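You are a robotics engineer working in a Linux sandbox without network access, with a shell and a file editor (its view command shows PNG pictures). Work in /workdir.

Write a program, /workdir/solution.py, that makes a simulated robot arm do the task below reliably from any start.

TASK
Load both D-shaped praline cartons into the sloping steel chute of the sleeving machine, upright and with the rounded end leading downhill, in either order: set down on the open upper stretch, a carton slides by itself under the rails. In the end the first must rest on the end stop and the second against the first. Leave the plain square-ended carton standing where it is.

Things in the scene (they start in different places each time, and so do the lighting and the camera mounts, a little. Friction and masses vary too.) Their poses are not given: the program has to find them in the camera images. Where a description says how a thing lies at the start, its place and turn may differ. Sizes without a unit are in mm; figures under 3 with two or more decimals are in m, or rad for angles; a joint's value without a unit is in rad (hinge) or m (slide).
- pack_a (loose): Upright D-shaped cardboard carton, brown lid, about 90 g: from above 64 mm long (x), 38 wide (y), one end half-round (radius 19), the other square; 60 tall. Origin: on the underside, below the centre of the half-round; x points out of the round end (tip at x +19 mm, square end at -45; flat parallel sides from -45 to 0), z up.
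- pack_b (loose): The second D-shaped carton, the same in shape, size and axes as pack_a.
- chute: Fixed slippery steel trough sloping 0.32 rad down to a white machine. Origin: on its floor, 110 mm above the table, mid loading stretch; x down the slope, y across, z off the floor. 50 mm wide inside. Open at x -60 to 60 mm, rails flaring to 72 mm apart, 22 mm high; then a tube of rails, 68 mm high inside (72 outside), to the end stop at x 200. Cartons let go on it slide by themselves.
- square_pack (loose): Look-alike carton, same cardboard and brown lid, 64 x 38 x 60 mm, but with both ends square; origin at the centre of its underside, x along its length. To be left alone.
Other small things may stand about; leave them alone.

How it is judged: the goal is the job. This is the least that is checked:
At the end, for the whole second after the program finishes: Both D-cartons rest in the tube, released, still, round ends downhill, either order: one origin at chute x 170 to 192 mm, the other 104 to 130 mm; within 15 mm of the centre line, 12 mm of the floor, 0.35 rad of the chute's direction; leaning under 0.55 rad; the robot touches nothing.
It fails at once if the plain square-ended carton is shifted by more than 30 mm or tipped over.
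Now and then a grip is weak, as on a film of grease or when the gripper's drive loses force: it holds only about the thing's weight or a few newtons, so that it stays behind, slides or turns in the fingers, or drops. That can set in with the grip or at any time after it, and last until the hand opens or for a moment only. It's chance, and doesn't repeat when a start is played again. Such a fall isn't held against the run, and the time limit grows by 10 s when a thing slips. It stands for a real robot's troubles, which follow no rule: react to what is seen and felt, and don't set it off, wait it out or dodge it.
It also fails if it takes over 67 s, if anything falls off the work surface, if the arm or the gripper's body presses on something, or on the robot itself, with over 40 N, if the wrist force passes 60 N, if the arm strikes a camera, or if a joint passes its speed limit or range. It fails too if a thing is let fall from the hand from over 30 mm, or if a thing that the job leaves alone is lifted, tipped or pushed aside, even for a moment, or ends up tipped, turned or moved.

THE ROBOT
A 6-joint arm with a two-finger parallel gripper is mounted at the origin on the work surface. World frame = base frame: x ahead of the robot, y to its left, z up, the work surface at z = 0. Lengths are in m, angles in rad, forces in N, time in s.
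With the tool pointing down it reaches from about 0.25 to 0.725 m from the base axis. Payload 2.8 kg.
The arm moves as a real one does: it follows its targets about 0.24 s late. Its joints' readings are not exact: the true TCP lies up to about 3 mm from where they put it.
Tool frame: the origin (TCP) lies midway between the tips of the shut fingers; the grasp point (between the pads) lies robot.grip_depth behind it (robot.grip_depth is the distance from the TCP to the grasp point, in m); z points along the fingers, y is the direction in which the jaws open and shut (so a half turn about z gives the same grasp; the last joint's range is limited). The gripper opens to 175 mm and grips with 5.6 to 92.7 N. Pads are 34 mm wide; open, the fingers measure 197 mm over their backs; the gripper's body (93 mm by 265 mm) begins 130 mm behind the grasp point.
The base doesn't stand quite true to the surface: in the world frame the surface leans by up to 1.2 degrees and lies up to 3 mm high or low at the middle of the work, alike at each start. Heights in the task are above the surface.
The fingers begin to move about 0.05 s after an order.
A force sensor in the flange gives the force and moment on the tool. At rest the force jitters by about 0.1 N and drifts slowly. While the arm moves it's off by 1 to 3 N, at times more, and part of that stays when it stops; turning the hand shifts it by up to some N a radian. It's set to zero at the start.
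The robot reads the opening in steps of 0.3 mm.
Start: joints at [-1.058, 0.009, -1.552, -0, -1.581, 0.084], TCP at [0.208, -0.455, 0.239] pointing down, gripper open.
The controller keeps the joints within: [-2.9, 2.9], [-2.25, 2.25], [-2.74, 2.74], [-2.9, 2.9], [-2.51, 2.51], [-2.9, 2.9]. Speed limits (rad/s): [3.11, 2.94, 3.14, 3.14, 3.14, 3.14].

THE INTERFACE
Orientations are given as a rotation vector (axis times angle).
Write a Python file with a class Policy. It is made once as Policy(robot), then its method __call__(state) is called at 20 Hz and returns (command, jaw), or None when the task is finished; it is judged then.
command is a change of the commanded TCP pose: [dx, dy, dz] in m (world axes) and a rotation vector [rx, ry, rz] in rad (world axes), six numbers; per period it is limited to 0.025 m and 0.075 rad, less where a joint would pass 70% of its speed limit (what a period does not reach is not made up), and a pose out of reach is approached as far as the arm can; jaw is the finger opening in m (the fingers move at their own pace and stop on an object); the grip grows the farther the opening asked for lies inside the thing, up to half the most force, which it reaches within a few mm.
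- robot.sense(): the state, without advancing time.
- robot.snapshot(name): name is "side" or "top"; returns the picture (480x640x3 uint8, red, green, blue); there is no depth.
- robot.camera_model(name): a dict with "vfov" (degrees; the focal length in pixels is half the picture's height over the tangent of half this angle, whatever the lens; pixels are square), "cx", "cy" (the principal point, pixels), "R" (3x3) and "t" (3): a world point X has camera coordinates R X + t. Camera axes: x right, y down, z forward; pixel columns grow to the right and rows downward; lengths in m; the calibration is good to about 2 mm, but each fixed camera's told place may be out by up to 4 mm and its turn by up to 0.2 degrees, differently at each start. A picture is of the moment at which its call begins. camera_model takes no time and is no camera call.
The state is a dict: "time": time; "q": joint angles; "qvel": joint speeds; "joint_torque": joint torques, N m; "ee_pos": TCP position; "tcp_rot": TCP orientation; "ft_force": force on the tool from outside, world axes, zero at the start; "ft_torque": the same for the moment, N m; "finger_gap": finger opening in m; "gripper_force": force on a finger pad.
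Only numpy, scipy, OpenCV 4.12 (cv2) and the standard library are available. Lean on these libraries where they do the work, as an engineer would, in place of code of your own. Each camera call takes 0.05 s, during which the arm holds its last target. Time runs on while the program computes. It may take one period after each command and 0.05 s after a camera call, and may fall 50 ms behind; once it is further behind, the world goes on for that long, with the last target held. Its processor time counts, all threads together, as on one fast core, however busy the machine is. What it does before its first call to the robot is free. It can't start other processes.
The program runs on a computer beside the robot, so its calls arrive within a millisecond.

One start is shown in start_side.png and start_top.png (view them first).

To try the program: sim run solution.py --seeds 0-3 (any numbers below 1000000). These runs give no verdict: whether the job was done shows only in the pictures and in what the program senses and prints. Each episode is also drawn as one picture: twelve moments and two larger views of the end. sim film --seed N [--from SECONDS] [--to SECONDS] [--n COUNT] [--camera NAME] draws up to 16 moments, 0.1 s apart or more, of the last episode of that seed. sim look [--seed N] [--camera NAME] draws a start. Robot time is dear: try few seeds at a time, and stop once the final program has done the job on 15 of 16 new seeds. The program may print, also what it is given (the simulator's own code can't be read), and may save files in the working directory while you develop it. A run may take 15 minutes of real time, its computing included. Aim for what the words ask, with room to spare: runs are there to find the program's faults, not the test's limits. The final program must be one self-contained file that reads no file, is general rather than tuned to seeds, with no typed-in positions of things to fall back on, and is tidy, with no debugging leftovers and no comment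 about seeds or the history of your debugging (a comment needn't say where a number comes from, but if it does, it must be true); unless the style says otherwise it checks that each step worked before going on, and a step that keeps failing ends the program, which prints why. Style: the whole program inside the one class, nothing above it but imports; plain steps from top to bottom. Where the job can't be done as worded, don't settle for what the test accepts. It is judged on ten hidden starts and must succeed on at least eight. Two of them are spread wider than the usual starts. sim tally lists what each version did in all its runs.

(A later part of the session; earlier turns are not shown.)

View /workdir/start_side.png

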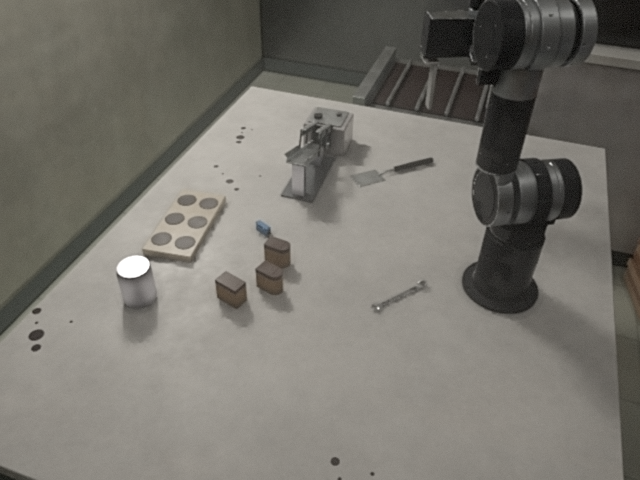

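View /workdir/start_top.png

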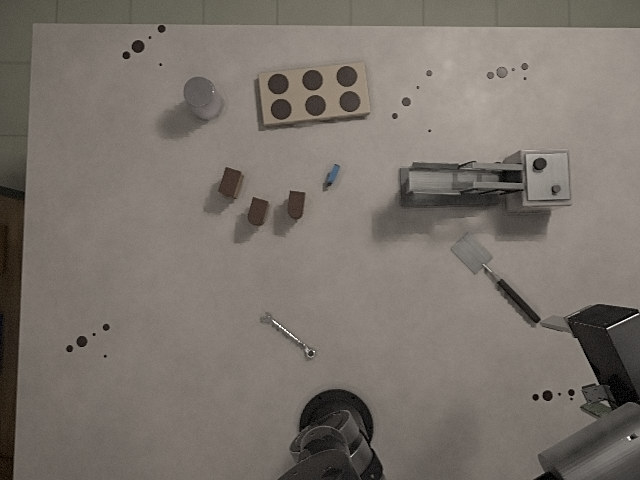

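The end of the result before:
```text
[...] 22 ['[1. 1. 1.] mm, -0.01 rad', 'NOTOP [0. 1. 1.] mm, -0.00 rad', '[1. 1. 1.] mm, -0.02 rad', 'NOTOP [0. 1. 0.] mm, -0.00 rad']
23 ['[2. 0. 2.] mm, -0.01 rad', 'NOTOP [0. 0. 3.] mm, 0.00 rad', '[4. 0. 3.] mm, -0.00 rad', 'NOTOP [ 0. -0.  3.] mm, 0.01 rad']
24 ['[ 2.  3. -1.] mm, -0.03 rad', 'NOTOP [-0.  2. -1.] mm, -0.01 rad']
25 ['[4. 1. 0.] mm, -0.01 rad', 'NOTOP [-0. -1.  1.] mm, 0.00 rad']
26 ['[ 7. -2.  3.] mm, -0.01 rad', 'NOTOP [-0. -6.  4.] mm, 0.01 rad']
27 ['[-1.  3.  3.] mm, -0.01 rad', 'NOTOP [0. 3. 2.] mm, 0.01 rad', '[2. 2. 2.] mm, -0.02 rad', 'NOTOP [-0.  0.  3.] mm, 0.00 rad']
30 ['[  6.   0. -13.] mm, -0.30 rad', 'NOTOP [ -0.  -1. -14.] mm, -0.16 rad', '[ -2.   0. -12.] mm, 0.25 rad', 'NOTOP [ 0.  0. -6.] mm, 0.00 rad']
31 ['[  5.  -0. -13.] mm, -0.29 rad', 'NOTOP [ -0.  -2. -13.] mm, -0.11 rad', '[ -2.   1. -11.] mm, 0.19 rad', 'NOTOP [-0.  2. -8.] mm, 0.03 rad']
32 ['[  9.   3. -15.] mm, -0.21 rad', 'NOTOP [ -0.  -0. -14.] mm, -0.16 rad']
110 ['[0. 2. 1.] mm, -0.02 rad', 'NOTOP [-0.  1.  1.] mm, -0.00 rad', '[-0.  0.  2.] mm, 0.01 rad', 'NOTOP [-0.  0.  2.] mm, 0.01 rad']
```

```bash
cd /workdir; awk 'length>120' solution.py; grep -n "debug\|seed" solution.py; sim run solution.py --seeds 200-207 > f1.txt; sim run solution.py --seeds 208-215 > f2.txt; cat f1.txt f2.txt > f.txt; grep -vE 'drawn|chute at|to the chute|floor felt|1 of 2|printed' f.txt | sed 's/peaks.*: {/{/'; grep -c "floor felt" f.txt; grep -o "[0-9]* mm of room" f.txt | sort | uniq -c; python3 - <<'E'
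import cv2,glob,numpy as np
for b,r in enumerate((range(200,208),range(208,216))):
    ims=[]
    for s in r:
        im=cv2.imread(glob.glob('pics/film_*_%d.png'%s)[0]);t=im[675:][90:300,130:600];t=np.clip(cv2.resize(t,None,fx=2,fy=2,interpolation=cv2.INTER_CUBIC)*1.4,0,255).astype('uint8');cv2.putText(t,str(s),(5,30),0,1,(0,0,255),2);ims.append(t)
    cv2.imwrite('end%d.png'%b,np.vstack([np.hstack(ims[i:i+2]) for i in range(0,8,2)]))
E
sim tally | tail -20
```

View /workdir/end0.png

View /workdir/end1.png

```text
seed 200: ran (31.83 s, 1.33 s of it while the program computed)
  {'wrist_N': 11.0, 'joint_speed': 0.53}
      9.5 s  carton off by [-0.  2. -0.] mm, 0.00 rad in the hand
     23.9 s  carton off by [6. 1. 1.] mm, 0.00 rad in the hand
     30.3 s  2 of 2 cartons in the tube
seed 201: ran (33.76 s, 1.41 s of it while the program computed)
  {'wrist_N': 17.41, 'joint_speed': 0.48}
     10.5 s  carton off by [ 3. -2.  1.] mm, 0.02 rad in the hand
     26.0 s  carton off by [ 6. -2.  0.] mm, 0.00 rad in the hand
     32.3 s  2 of 2 cartons in the tube
seed 202: ran (32.03 s, 1.38 s of it while the program computed)
  {'wrist_N': 14.21, 'joint_speed': 0.34}
     11.3 s  carton off by [ 0.  1. -0.] mm, -0.00 rad in the hand
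     25.3 s  carton off by [-0.  0.  0.] mm, -0.00 rad in the hand
     30.5 s  2 of 2 cartons in the tube
seed 203: ran (33.52 s, 1.22 s of it while the program computed)
  {'wrist_N': 17.77, 'joint_speed': 0.55}
     10.6 s  carton off by [ 6. -1.  0.] mm, -0.00 rad in the hand
     26.1 s  carton off by [ 2.  0. -0.] mm, -0.00 rad in the hand
     32.0 s  2 of 2 cartons in the tube
seed 204: ran (36.03 s, 1.18 s of it while the program computed)
  {'wrist_N': 17.35, 'joint_speed': 0.5}
     12.0 s  carton off by [1. 2. 1.] mm, 0.00 rad in the hand
     28.2 s  carton off by [4. 2. 0.] mm, 0.00 rad in the hand
     34.5 s  2 of 2 cartons in the tube
seed 205: ran (34.79 s, 1.29 s of it while the program computed)
  {'wrist_N': 11.76, 'joint_speed': 0.35}
     11.1 s  carton off by [4. 1. 1.] mm, -0.00 rad in the hand
     27.2 s  carton off by [4. 2. 2.] mm, -0.01 rad in the hand
     33.3 s  2 of 2 cartons in the tube
seed 206: ran (33.21 s, 1.11 s of it while the program computed)
  {'wrist_N': 11.78, 'joint_speed': 0.4}
     10.1 s  carton off by [ 4. -1. -0.] mm, 0.00 rad in the hand
     25.6 s  carton off by [ 4. -0. -1.] mm, -0.00 rad in the hand
     31.7 s  2 of 2 cartons in the tube
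seed 207: ran (32.2 s, 1.25 s of it while the program computed)
  {'wrist_N': 11.82, 'joint_speed': 0.35}
     10.2 s  carton off by [1. 2. 2.] mm, 0.00 rad in the hand
     25.5 s  carton off by [4. 2. 1.] mm, 0.01 rad in the hand
     30.7 s  2 of 2 cartons in the tube
8 run
seed 208: ran (41.11 s, 1.31 s of it while the program computed)
  {'wrist_N': 17.25, 'joint_speed': 0.55}
      7.6 s  the grip is weak, setting the carton down
     10.7 s  the grip is weak, setting the carton down
     17.6 s  carton off by [ 4. -1.  2.] mm, -0.02 rad in the hand
     33.3 s  carton off by [ 5. -0.  1.] mm, -0.04 rad in the hand
     39.6 s  2 of 2 cartons in the tube
seed 209: ran (33.99 s, 1.29 s of it while the program computed)
  {'wrist_N': 17.76, 'joint_speed': 0.33}
     11.6 s  carton off by [2. 1. 1.] mm, -0.01 rad in the hand
     27.1 s  carton off by [4. 1. 2.] mm, 0.00 rad in the hand
     32.5 s  2 of 2 cartons in the tube
seed 210: ran (35.58 s, 1.28 s of it while the program computed)
  {'wrist_N': 8.61, 'joint_speed': 0.34}
     12.2 s  carton off by [0. 1. 2.] mm, -0.01 rad in the hand
     28.8 s  carton off by [1. 1. 2.] mm, -0.00 rad in the hand
     34.1 s  2 of 2 cartons in the tube
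seed 211: ran (35.33 s, 1.33 s of it while the program computed)
  {'wrist_N': 14.33, 'joint_speed': 0.53}
     11.7 s  carton off by [3. 0. 2.] mm, 0.00 rad in the hand
     27.5 s  carton off by [7. 0. 1.] mm, 0.00 rad in the hand
     33.8 s  2 of 2 cartons in the tube
seed 212: ran (35.41 s, 1.26 s of it while the program computed)
  {'wrist_N': 7.78, 'joint_speed': 0.34}
     13.2 s  carton off by [ 0.  0. -0.] mm, -0.00 rad in the hand
     28.7 s  carton off by [2. 0. 1.] mm, 0.00 rad in the hand
     33.9 s  2 of 2 cartons in the tube
seed 213: ran (33.27 s, 1.17 s of it while the program computed)
  {'wrist_N': 8.69, 'joint_speed': 0.41}
     10.4 s  carton off by [ 0.  4. -1.] mm, -0.01 rad in the hand
     25.6 s  carton off by [3. 3. 1.] mm, -0.03 rad in the hand
     31.8 s  2 of 2 cartons in the tube
seed 214: ran (47.44 s, 1.19 s of it while the program computed)
  {'wrist_N': 8.84, 'joint_speed': 0.36}
      8.0 s  the grip is weak, setting the carton down
      8.2 s  the carton slipped out of the fingers
     11.3 s  0 of 2 cartons in the tube
     17.3 s  the grip is weak, setting the carton down
     24.3 s  carton off by [5. 1. 1.] mm, -0.00 rad in the hand
     39.6 s  carton off by [ 6.  1. -1.] mm, 0.00 rad in the hand
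     45.9 s  2 of 2 cartons in the tube
seed 215: ran (37.92 s, 1.32 s of it while the program computed)
  {'wrist_N': 7.87, 'joint_speed': 0.39}
     13.4 s  carton off by [0. 0. 1.] mm, -0.00 rad in the hand
     30.9 s  carton off by [7. 1. 1.] mm, -0.01 rad in the hand
     36.4 s  2 of 2 cartons in the tube
8 run
32
      1 12 mm of room
     31 16 mm of room
      1 9 mm of room
versions 1-2: 18 runs
version 3, mv.py: 1 runs, on seeds 0; peak wrist force 2 N, highest fall 0 mm, largest shift of a thing to be left alone 0 mm
version 4, dev.py: 3 runs, on seeds 0-2; peak wrist force 6 N, highest fall 3 mm, largest shift of a thing to be left alone 0 mm
version 5, dev.py: 4 runs, on seeds 0-3; peak wrist force 12 N, highest fall 3 mm, largest shift of a thing to be left alone 0 mm
version 6, dev.py: 8 runs, on seeds 8-15; peak wrist force 18 N, highest fall 3 mm, largest shift of a thing to be left alone 0 mm
version 7, dev.py: 4 runs, on seeds 20-23; peak wrist force 24 N, highest fall 172 mm, largest shift of a thing to be left alone 0 mm
version 8, dev.py: 2 runs, on seeds 20-21; peak wrist force 25 N, highest fall 2 mm, largest shift of a thing to be left alone 0 mm
version 9, dev.py: 1 runs, on seeds 22; peak wrist force 25 N, highest fall 3 mm, largest shift of a thing to be left alone 0 mm
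version 10, dev.py: 4 runs, on seeds 24-27; peak wrist force 19 N, highest fall 128 mm, largest shift of a thing to be left alone 0 mm
version 11, dev.py: 3 runs, on seeds 30-32; peak wrist force 29 N, highest fall 2 mm, largest shift of a thing to be left alone 0 mm
version 12, solution.py: 16 runs, on seeds 100-115; peak wrist force 17 N, highest fall 3 mm, largest shift of a thing to be left alone 0 mm
version 13, dev.py: 1 runs, on seeds 110; peak wrist force 13 N, highest fall 3 mm, largest shift of a thing to be left alone 0 mm
version 14, solution.py as it stands: 16 runs, on seeds 200-215; peak wrist force 18 N, highest fall 54 mm, largest shift of a thing to be left alone 0 mm
```

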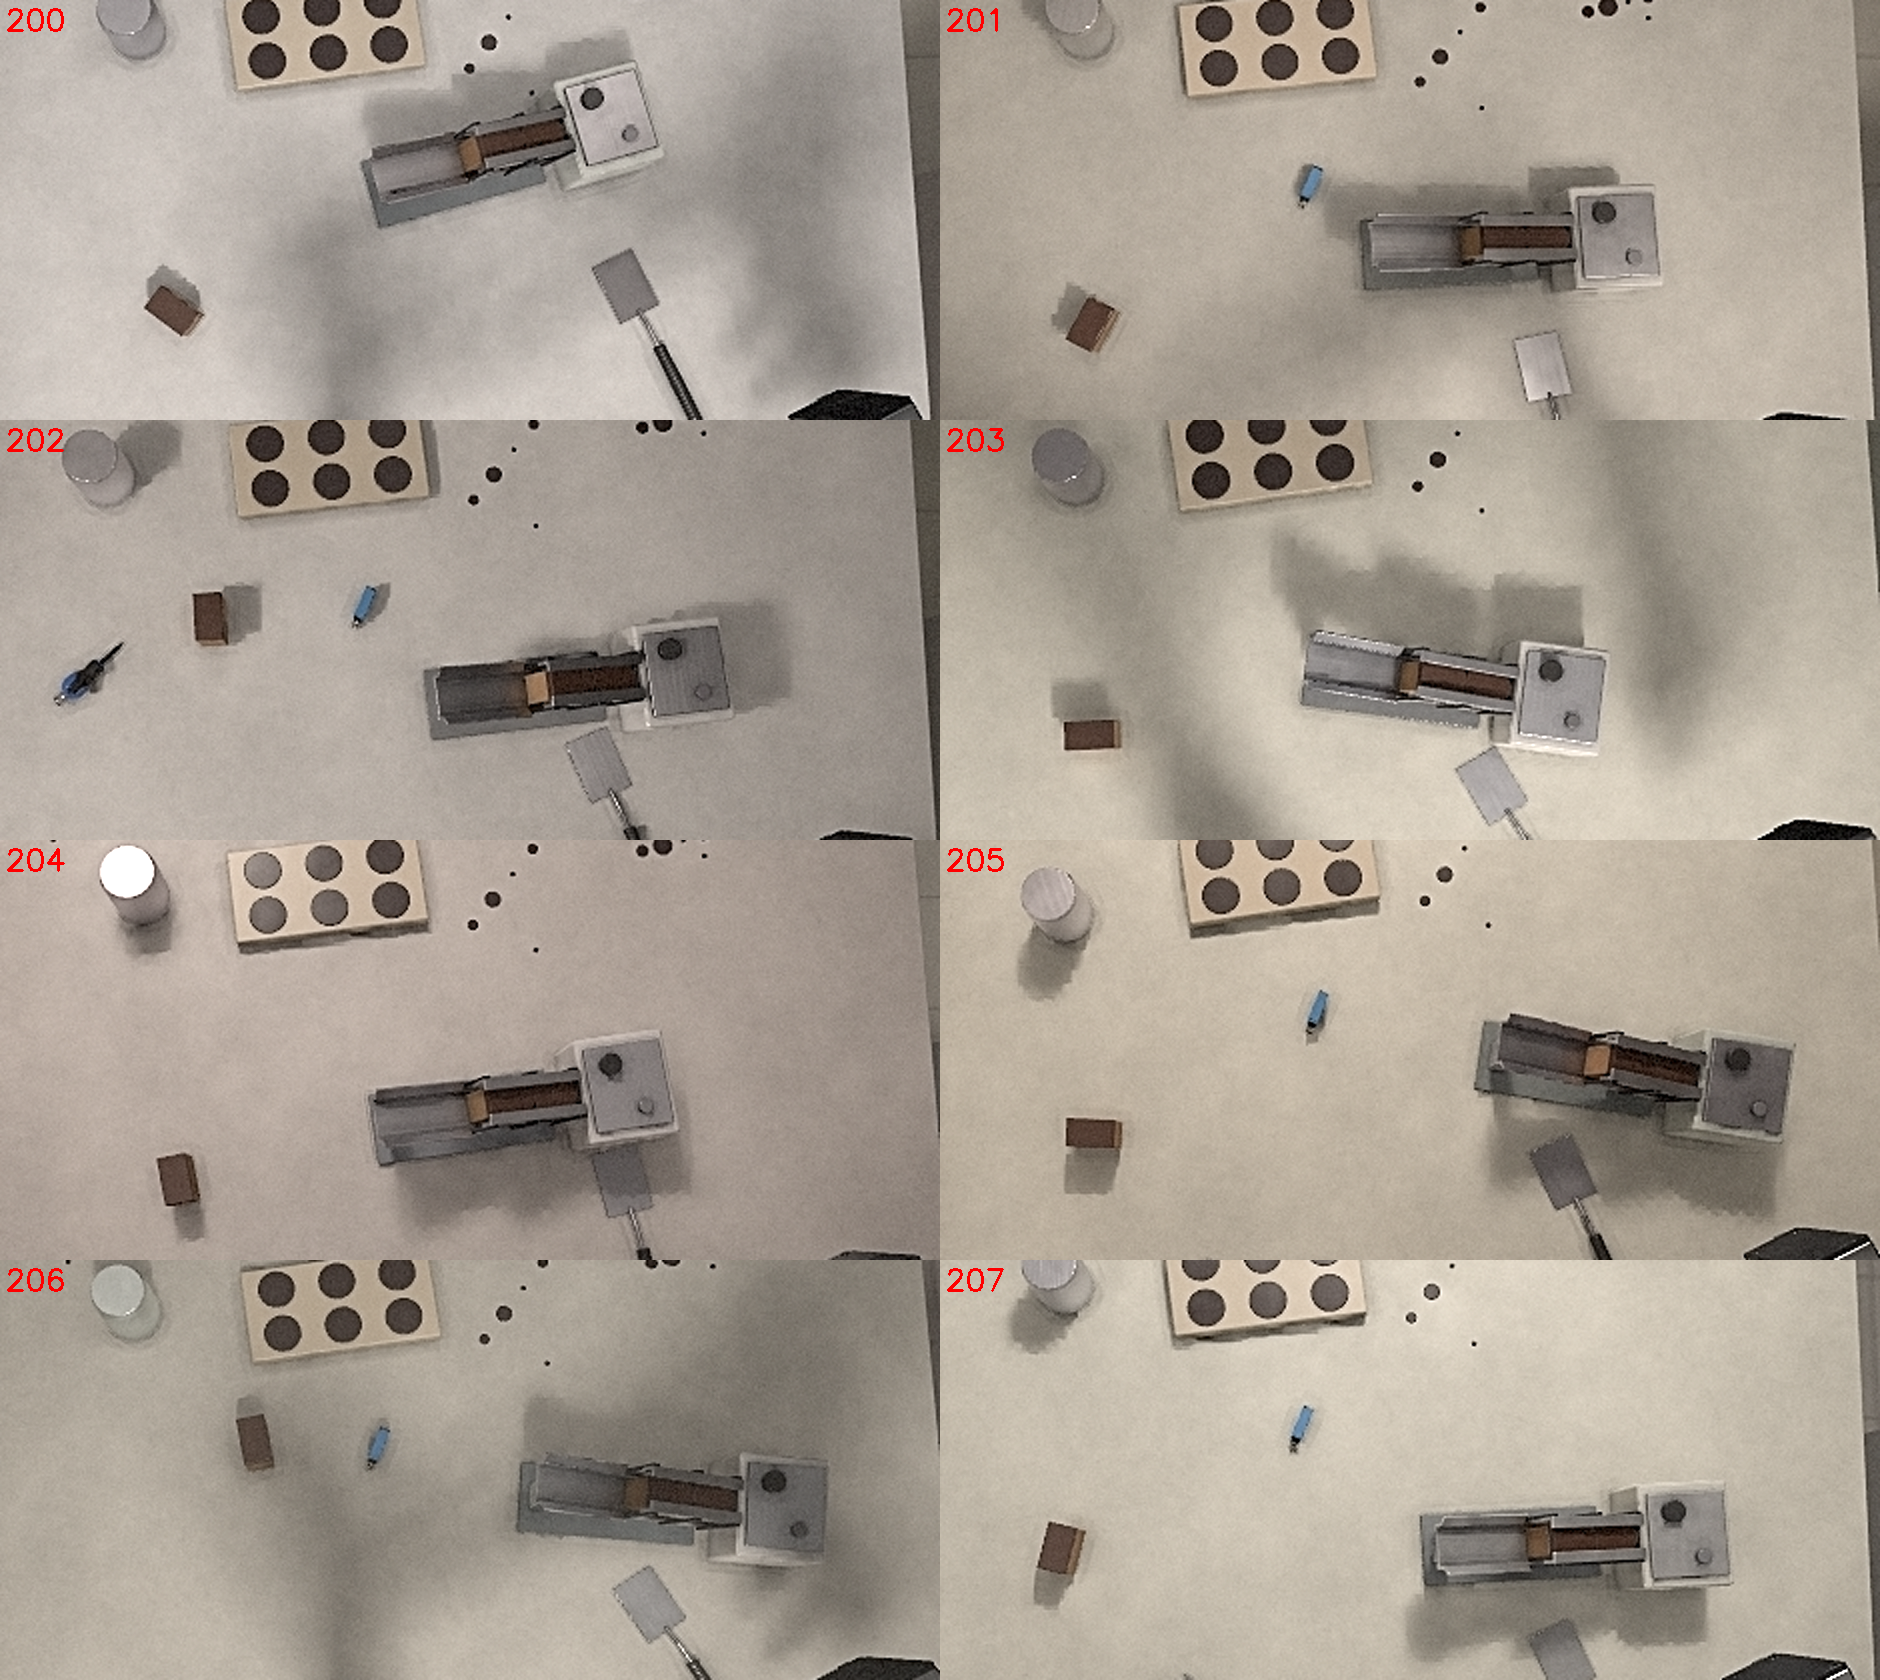

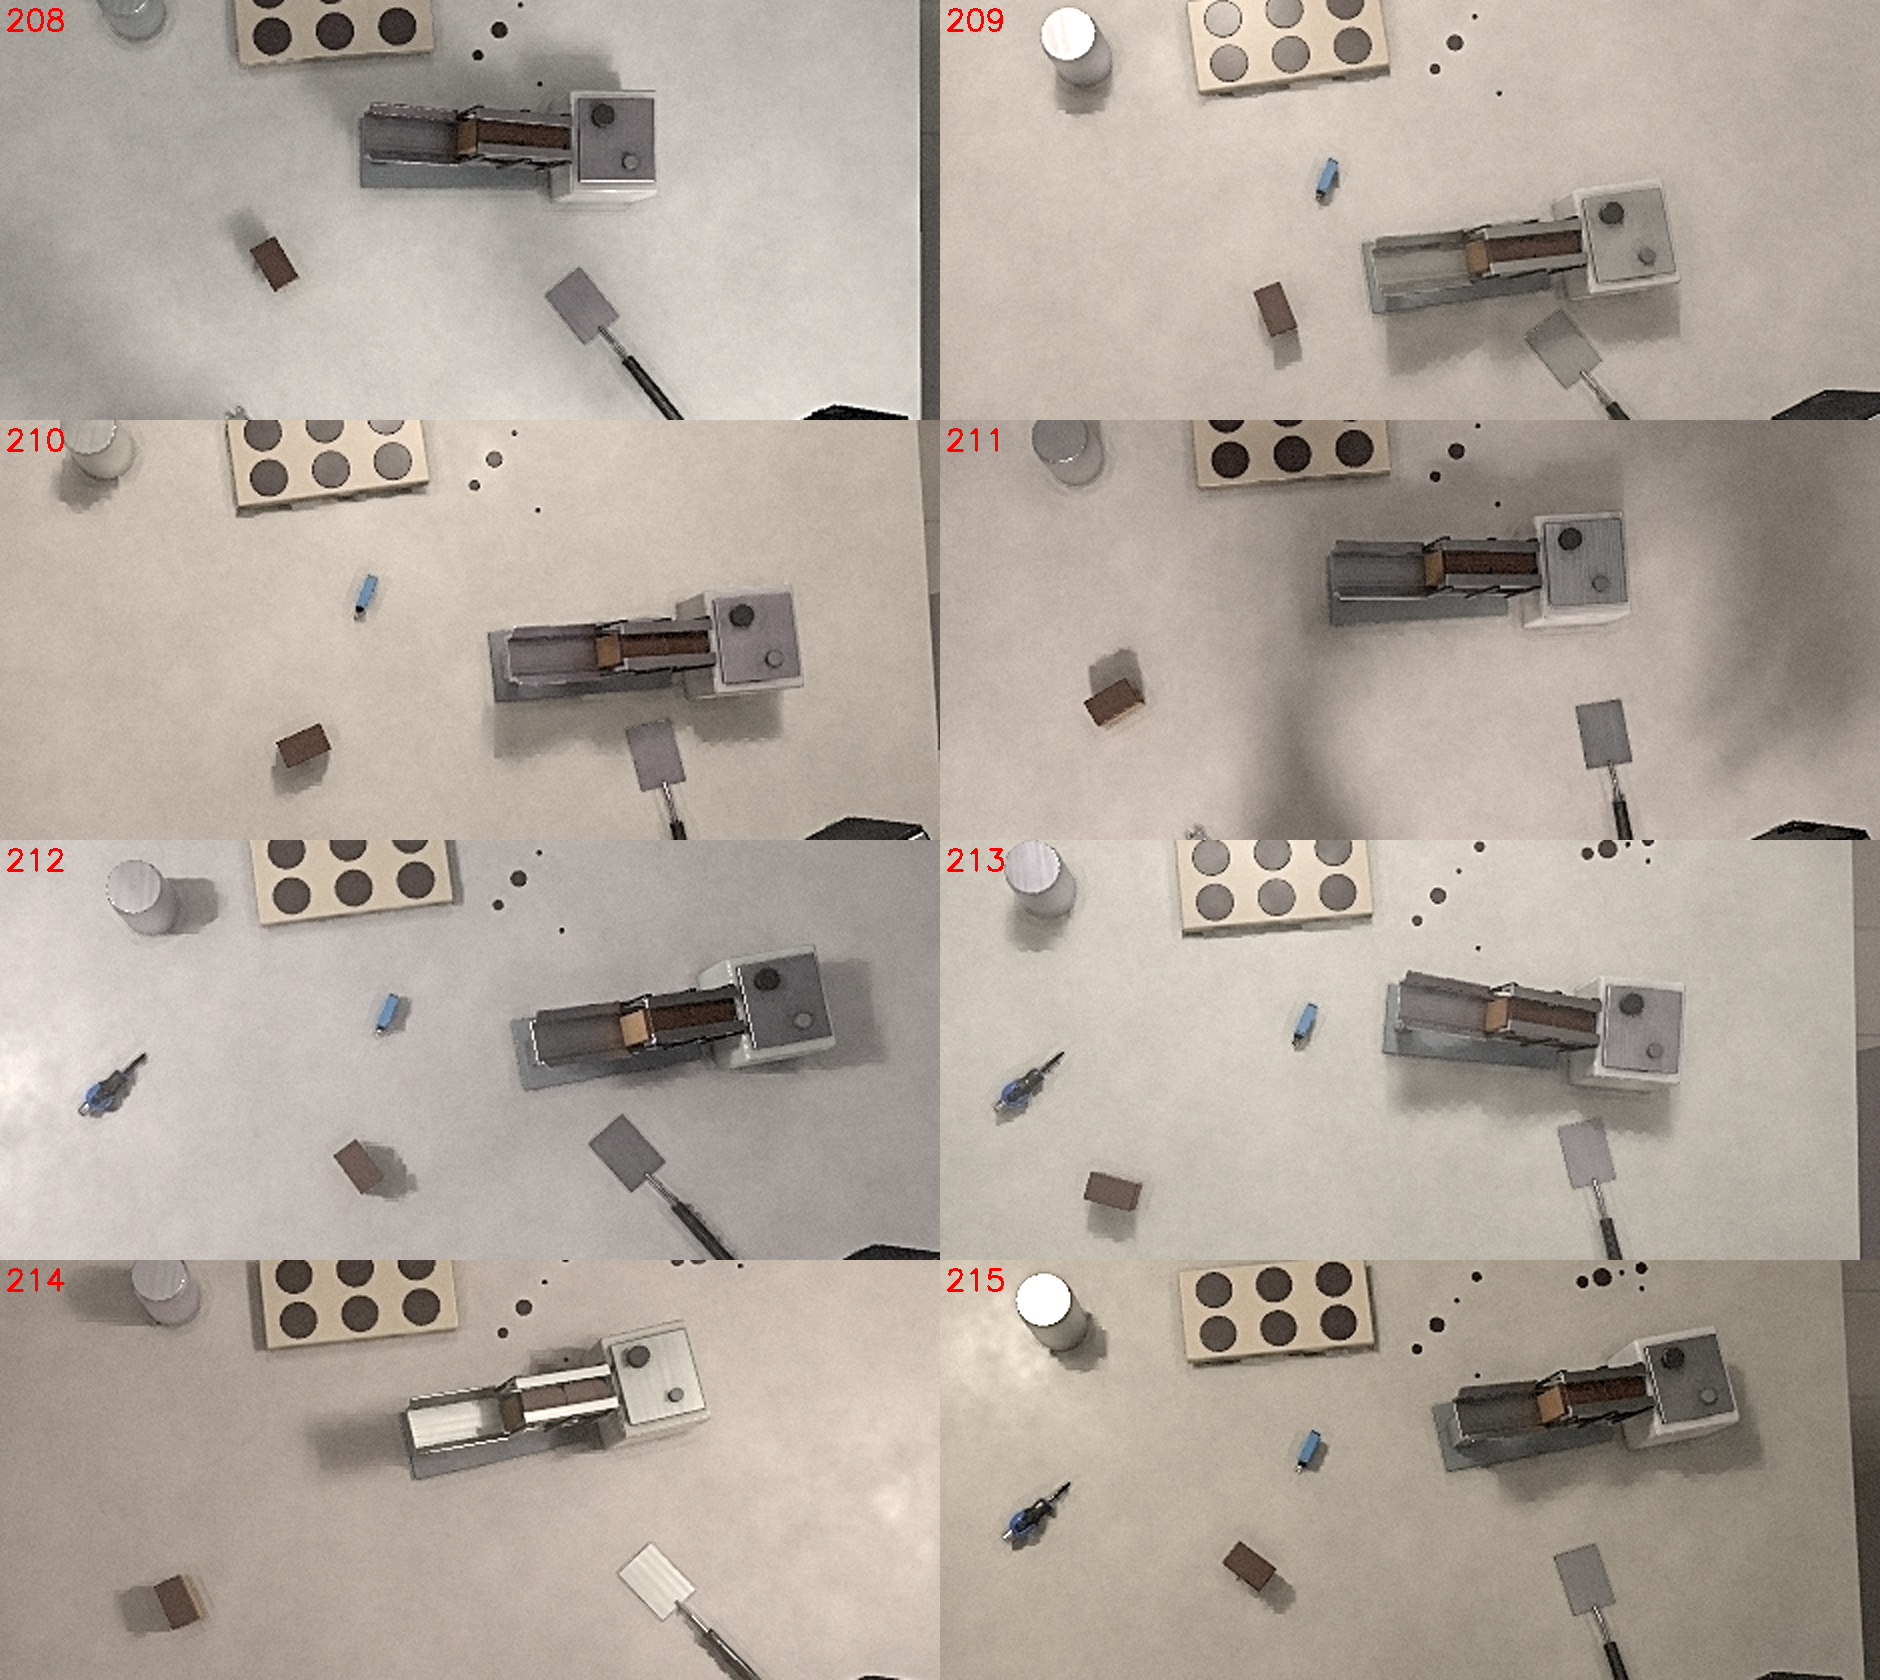

